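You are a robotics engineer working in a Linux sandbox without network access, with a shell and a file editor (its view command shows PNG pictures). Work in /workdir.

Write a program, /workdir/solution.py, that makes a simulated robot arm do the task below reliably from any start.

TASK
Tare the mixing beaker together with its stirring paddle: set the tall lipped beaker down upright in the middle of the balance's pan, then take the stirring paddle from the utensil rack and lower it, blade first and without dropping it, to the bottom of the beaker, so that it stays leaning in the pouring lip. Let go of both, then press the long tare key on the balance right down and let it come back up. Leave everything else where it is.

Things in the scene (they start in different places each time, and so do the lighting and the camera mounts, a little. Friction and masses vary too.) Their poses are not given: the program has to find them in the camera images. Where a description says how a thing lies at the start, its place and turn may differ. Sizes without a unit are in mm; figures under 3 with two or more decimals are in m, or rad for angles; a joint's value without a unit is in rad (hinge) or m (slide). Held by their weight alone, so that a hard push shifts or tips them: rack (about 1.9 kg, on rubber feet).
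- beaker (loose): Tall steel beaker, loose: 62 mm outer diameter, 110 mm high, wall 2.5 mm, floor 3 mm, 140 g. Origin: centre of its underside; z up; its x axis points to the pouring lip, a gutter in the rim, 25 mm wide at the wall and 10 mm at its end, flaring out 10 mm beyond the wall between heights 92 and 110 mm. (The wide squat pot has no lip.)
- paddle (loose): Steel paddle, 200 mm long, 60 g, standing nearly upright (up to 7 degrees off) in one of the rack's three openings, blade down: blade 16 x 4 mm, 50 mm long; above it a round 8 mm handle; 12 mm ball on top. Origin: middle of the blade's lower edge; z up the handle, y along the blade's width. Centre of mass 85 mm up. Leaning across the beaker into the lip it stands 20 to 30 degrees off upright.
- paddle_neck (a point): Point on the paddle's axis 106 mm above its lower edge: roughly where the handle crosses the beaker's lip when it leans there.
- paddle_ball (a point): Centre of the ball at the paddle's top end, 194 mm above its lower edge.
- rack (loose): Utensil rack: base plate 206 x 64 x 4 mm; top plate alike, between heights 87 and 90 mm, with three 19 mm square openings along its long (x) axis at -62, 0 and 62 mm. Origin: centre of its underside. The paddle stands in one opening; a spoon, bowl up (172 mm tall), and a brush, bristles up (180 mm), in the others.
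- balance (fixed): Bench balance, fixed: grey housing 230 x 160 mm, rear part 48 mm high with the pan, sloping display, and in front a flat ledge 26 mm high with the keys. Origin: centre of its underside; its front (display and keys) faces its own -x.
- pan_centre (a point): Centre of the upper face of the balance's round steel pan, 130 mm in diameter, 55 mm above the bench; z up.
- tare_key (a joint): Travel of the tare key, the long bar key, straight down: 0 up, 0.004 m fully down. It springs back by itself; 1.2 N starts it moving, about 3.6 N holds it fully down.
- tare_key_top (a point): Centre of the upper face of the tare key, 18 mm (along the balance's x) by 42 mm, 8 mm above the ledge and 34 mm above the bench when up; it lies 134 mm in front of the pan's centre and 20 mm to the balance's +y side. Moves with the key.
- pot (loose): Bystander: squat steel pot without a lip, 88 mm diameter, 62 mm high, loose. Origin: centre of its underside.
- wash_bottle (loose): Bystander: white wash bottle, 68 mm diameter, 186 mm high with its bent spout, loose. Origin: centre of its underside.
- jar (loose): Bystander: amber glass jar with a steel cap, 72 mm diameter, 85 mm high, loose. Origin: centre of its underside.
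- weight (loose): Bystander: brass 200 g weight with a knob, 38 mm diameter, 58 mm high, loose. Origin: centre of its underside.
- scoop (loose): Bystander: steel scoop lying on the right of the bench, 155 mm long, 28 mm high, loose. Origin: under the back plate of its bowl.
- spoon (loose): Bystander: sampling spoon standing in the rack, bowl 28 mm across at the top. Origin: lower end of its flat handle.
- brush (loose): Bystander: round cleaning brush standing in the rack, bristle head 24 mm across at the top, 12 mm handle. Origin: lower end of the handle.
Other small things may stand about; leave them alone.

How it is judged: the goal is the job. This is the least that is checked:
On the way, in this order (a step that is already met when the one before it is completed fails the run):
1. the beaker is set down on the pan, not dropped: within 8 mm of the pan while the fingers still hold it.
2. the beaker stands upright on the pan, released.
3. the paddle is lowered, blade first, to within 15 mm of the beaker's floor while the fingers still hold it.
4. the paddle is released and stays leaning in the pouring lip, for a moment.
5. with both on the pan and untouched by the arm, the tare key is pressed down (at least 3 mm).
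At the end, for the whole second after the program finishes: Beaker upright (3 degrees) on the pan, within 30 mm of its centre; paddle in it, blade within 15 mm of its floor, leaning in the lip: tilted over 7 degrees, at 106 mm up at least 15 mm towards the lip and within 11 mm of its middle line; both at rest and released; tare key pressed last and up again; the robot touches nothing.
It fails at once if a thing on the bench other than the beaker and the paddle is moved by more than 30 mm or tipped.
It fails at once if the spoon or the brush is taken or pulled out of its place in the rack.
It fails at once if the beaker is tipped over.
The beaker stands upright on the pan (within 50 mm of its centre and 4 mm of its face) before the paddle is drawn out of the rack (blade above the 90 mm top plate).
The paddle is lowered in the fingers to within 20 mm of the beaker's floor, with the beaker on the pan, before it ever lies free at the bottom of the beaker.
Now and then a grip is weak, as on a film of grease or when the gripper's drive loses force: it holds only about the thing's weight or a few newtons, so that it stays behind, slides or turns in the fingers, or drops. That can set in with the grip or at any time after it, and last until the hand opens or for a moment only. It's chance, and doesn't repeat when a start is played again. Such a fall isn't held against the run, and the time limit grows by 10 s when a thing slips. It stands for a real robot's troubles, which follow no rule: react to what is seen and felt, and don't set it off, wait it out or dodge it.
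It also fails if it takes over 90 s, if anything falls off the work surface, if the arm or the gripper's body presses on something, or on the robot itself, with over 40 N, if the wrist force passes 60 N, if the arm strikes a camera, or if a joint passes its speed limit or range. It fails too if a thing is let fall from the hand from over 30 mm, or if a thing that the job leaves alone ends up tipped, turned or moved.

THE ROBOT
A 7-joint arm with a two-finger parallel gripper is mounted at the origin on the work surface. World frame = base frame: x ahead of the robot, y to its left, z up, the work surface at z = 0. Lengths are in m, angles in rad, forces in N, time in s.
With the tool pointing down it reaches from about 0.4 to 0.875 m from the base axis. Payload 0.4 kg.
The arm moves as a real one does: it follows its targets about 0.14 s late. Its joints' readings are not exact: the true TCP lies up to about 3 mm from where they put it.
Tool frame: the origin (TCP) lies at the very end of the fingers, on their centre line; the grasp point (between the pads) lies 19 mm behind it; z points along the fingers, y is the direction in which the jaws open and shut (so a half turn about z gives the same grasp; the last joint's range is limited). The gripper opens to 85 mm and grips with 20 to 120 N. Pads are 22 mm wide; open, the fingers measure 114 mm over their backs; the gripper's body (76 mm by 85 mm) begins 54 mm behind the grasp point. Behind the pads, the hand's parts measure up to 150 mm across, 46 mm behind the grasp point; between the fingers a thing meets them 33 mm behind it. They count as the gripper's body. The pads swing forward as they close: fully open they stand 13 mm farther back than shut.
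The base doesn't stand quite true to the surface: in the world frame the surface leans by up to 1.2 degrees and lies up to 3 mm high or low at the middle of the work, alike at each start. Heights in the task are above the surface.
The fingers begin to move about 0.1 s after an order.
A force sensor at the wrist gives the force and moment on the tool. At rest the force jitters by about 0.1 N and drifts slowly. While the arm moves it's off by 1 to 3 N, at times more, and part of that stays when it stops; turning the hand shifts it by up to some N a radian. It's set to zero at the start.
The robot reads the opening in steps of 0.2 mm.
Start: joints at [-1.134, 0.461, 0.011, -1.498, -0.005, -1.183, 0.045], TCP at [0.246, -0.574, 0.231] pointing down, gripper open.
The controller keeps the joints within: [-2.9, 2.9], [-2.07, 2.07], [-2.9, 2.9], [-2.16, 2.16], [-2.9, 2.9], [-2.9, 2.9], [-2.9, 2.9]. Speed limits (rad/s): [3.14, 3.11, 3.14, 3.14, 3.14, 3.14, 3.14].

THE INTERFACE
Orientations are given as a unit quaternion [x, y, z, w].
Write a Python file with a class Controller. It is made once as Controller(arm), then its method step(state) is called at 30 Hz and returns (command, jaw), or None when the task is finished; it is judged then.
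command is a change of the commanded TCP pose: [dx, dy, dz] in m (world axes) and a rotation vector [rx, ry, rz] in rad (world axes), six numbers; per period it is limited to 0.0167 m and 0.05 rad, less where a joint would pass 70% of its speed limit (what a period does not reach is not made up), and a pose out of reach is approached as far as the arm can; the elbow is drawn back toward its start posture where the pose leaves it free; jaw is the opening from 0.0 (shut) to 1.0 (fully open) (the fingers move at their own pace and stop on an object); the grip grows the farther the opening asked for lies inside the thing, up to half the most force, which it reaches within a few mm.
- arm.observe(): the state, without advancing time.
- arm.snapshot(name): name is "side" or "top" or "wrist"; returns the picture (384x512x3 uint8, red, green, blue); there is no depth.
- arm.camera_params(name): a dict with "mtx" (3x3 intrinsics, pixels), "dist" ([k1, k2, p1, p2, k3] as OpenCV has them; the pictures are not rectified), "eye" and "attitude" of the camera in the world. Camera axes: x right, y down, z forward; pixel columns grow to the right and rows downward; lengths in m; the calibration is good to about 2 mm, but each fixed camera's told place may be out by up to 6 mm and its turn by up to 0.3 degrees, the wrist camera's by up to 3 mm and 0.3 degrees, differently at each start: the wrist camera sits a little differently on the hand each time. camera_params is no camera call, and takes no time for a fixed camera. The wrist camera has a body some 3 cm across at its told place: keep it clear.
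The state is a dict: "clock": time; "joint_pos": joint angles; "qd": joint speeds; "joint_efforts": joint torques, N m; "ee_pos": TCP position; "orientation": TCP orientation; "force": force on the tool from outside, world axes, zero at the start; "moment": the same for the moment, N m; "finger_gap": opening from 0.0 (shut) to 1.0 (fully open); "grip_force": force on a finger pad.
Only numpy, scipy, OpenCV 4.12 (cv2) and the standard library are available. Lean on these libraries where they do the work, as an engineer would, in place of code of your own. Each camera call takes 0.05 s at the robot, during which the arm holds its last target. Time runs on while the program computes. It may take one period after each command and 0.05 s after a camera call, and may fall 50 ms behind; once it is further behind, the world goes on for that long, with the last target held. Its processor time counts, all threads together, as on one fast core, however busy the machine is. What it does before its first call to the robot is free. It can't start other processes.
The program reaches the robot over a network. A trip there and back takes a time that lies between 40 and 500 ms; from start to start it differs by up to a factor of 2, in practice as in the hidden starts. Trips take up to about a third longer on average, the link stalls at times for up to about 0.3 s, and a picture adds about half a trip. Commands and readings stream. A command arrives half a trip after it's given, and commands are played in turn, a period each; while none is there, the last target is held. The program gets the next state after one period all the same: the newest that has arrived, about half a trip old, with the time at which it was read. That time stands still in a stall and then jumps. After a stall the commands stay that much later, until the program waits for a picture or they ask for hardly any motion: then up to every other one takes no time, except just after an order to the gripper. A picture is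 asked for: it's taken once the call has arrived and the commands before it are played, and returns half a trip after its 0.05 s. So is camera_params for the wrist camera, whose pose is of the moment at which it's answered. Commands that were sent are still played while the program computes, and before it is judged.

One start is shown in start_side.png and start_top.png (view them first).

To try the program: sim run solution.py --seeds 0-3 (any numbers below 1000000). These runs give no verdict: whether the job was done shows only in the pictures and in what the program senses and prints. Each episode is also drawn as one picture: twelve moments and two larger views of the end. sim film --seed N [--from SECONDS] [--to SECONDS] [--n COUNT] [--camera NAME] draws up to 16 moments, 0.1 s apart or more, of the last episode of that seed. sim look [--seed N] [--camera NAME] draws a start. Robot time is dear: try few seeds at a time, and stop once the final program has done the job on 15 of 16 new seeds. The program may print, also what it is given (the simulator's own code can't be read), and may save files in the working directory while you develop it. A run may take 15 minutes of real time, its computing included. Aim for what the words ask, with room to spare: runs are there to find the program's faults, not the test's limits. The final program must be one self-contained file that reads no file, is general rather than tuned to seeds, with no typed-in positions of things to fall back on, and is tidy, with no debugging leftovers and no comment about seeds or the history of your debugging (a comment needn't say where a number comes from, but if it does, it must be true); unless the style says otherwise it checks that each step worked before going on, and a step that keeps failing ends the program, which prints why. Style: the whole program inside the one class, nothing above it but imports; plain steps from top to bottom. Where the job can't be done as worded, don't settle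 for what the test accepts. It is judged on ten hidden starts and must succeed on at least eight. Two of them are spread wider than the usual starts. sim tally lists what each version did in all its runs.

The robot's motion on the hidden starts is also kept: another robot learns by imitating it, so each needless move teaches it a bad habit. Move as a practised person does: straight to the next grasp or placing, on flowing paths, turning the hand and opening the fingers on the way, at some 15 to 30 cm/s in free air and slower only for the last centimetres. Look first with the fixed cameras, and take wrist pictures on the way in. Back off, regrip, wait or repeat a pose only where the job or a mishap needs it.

View /workdir/start_side.png

View /workdir/start_top.png

```bash
cd /workdir; ls -la; sim --help; sim run --help; sim look --help; sim film --help; nproc; python -V
```

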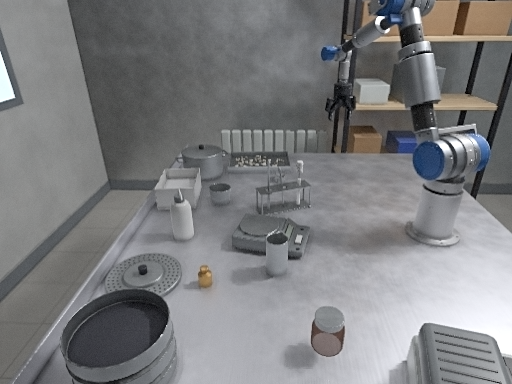

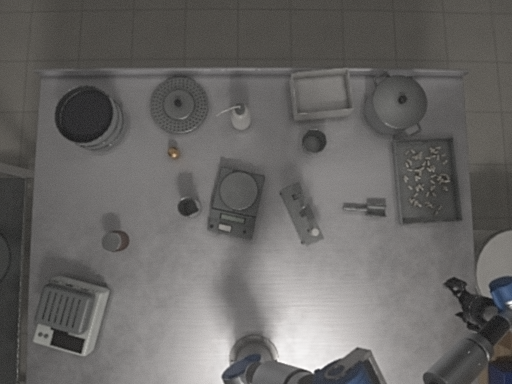

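```text
total 532
drwxr-xr-x  3 agent agent   4096 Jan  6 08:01 .
drwxr-xr-x 23 root  root    4096 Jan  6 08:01 ..
drwxr-xr-x  2 agent agent   4096 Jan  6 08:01 pics
-rw-r--r--  1 agent agent 270610 Jan  1  1970 start_side.png
-rw-r--r--  1 agent agent 256229 Jan  1  1970 start_top.png
usage: sim [-h] {run,look,film,tally} ...

positional arguments:
  {run,look,film,tally}

options:
  -h, --help            show this help message and exit
usage: sim run [-h] [--seeds SEEDS] [--film] program

positional arguments:
  program

options:
  -h, --help     show this help message and exit
  --seeds SEEDS
  --film
usage: sim look [-h] [--seed SEED] [--camera CAMERA]

options:
  -h, --help       show this help message and exit
  --seed SEED
  --camera CAMERA
usage: sim film [-h] [--seed SEED] [--from START] [--to STOP] [--n N]
                [--camera CAMERA]

options:
  -h, --help       show this help message and exit
  --seed SEED
  --from START
  --to STOP
  --n N
  --camera CAMERA
4
Python 3.13.15
```

```bash
cd /workdir; ls pics; sim tally; for s in 0 1 2; do sim look --seed $s; done; sim look --seed 0 --camera wrist; ls pics; python -c "import matplotlib, PIL; print('ok')"; pip list 2>/dev/null
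```

```text
no runs yet
picture: /workdir/pics/look_1.png
picture: /workdir/pics/look_2.png
picture: /workdir/pics/look_3.png
picture: /workdir/pics/look_4.png
look_1.png
look_2.png
look_3.png
look_4.png
Traceback (most recent call last):
  File "<string>", line 1, in <module>
    import matplotlib, PIL; print('ok')
    ^^^^^^^^^^^^^^^^^^^^^^
ModuleNotFoundError: No module named 'matplotlib'
```

View /workdir/pics/look_1.png

View /workdir/pics/look_2.png

View /workdir/pics/look_3.png

View /workdir/pics/look_4.png

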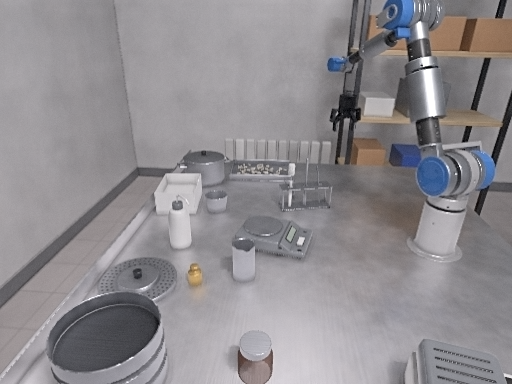

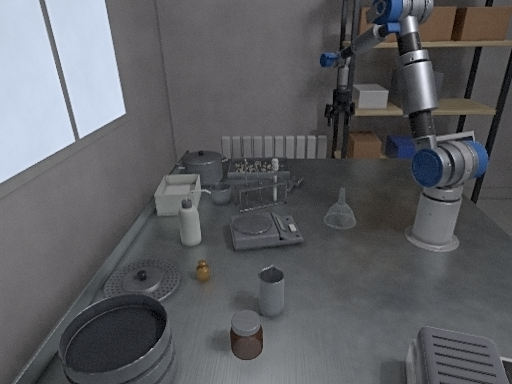

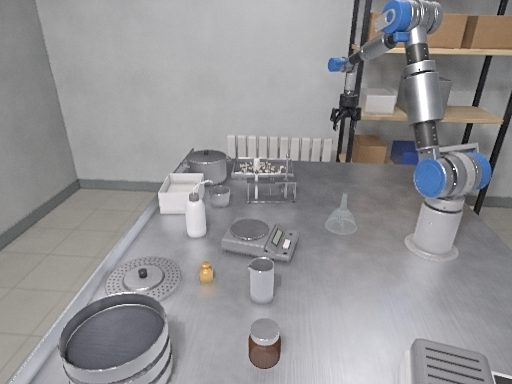

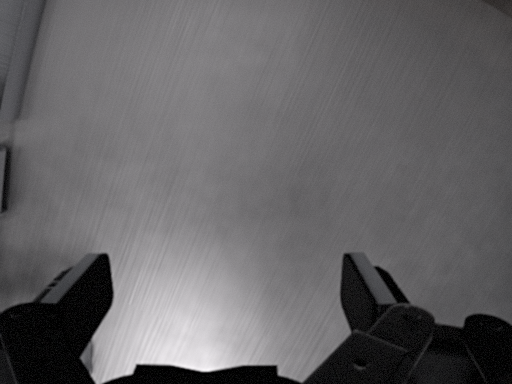

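```bash
cd /workdir; mkdir -p dev data; cat > dev/probe0.py <<'E'
import numpy as np, pickle, time, os
class Controller:
    def __init__(s, arm):
        s.arm=arm
    def step(s, st):
        d={'st':st}
        for n in ('top','side','wrist'):
            d[n]=s.arm.snapshot(n); d[n+'_p']=s.arm.camera_params(n)
            print(n, s.arm.observe()['clock'], d[n+'_p'])
        print(st)
        k=len([f for f in os.listdir('/workdir/data') if f.startswith('p0_')])
        pickle.dump(d,open('/workdir/data/p0_%d_%d.pkl'%(k,int(d['top'].sum())),'wb'))
        return None
E
time sim run dev/probe0.py --seeds 0-1; ls data
```

```text
seed 0: ran (1.87 s)
  peaks (forces smoothed over 0.04 s; joint_speed as a share of its limit): {'wrist_N': 0.08, 'joint_speed': 0.0}
  printed:
    top 0.1333 {'mtx': array([[363.82842168,   0.        , 256.50762361],
           [  0.        , 363.82842168, 187.34343044],
           [  0.        ,   0.        ,   1.        ]]), 'dist': array([-0.04844987,  0.        ,  0.        ,  0.        ,  0.        ]), 'eye': array([ 0.47447465, -0.01256437,  1.27250193]), 'attitude': array([-0.7036313 ,  0.70877998, -0.03598276,  0.0352019 ])}
    side 0.3 {'mtx': array([[348.02734338,   0.        , 257.47449986],
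           [  0.        , 348.02734338, 199.98047843],
           [  0.        ,   0.        ,   1.        ]]), 'dist': array([-0.01054788,  0.        ,  0.        ,  0.        ,  0.        ]), 'eye': array([0.52315702, 1.01682744, 0.63538599]), 'attitude': array([-0.04055227,  0.84668285, -0.53046337,  0.00960651])}
    wrist 0.5417 {'mtx': array([[386.30525316,   0.        , 254.58537965],
           [  0.        , 386.30525316, 189.24934932],
           [  0.        ,   0.        ,   1.        ]]), 'dist': array([-0.10344101,  0.        ,  0.        ,  0.        ,  0.        ]), 'eye': array([ 0.26174547, -0.63971104,  0.37320359]), 'attitude': array([-0.19848752,  0.97111104,  0.1298905 , -0.0259713 ])}
    {'clock': 0.0, 'joint_pos': array([-1.13380808,  0.46117025,  0.01157877, -1.49909781, -0.00541579,
           -1.18280839,  0.04500448]), 'qd': array([-0.00298616, -0.00118661, -0.00251669, -0.00060285,  0.00159096,
            0.00534582,  0.00037993]), 'joint_efforts': array([ 1.69186842e-01, -3.34210994e+01, -9.34223848e-01,  1.34144564e+01,
           -4.07461164e-01,  3.10904970e-03,  4.14734774e-03]), 'ee_pos': array([ 0.24602908, -0.57409172,  0.23055423]), 'orientation': array([ 8.34815094e-01, -5.50529951e-01, -5.86699101e-04, -4.33186370e-04]), 'force': array([0., 0., 0.]), 'moment': array([-0.00154132, -0.00099698, -0.00231839]), 'grip_force': 0.0, 'finger_gap': 0.999344262295082}
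seed 1: ran (1.79 s)
  peaks (forces smoothed over 0.04 s; joint_speed as a share of its limit): {'wrist_N': 0.08, 'joint_speed': 0.0}
  printed:
    top 0.1083 {'mtx': array([[363.82842168,   0.        , 256.50762361],
           [  0.        , 363.82842168, 187.34343044],
           [  0.        ,   0.        ,   1.        ]]), 'dist': array([-0.04844987,  0.        ,  0.        ,  0.        ,  0.        ]), 'eye': array([ 0.4571559 , -0.00201948,  1.29372937]), 'attitude': array([-0.69882269,  0.71317548, -0.03777548,  0.04000747])}
    side 0.25 {'mtx': array([[348.02734338,   0.        , 257.47449986],
           [  0.        , 348.02734338, 199.98047843],
           [  0.        ,   0.        ,   1.        ]]), 'dist': array([-0.01054788,  0.        ,  0.        ,  0.        ,  0.        ]), 'eye': array([0.52285152, 1.03113747, 0.64982634]), 'attitude': array([-0.02084545,  0.84971857, -0.52646   ,  0.0195877 ])}
    wrist 0.4583 {'mtx': array([[386.30525316,   0.        , 254.58537965],
           [  0.        , 386.30525316, 189.24934932],
           [  0.        ,   0.        ,   1.        ]]), 'dist': array([-0.10344101,  0.        ,  0.        ,  0.        ,  0.        ]), 'eye': array([ 0.26174478, -0.6397085 ,  0.37320099]), 'attitude': array([-0.19848726,  0.97111053,  0.12989447, -0.02597237])}
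    {'clock': 0.0, 'joint_pos': array([-1.13380522,  0.46117286,  0.01157479, -1.49910065, -0.00541498,
           -1.18280084,  0.04499884]), 'qd': array([-2.53959869e-03, -5.25160737e-05,  3.30952708e-03,  2.03896834e-03,
            1.97428874e-03,  3.02783837e-03,  1.25482177e-03]), 'joint_efforts': array([ 1.69791472e-01, -3.34166003e+01, -9.32061005e-01,  1.34198120e+01,
           -4.03453493e-01,  4.83698890e-03,  4.07690518e-03]), 'ee_pos': array([ 0.24602905, -0.57409231,  0.23055157]), 'orientation': array([ 8.34816372e-01, -5.50528015e-01, -5.86061614e-04, -4.32233612e-04]), 'force': array([0., 0., 0.]), 'moment': array([ 0.00228781, -0.00523441,  0.00154865]), 'grip_force': 0.0, 'finger_gap': 0.999344262295082}
2 run
p0_0_58957351.pkl
p0_1_59879273.pkl

real	0m10.816s
user	0m0.069s
sys	0m0.020s
```

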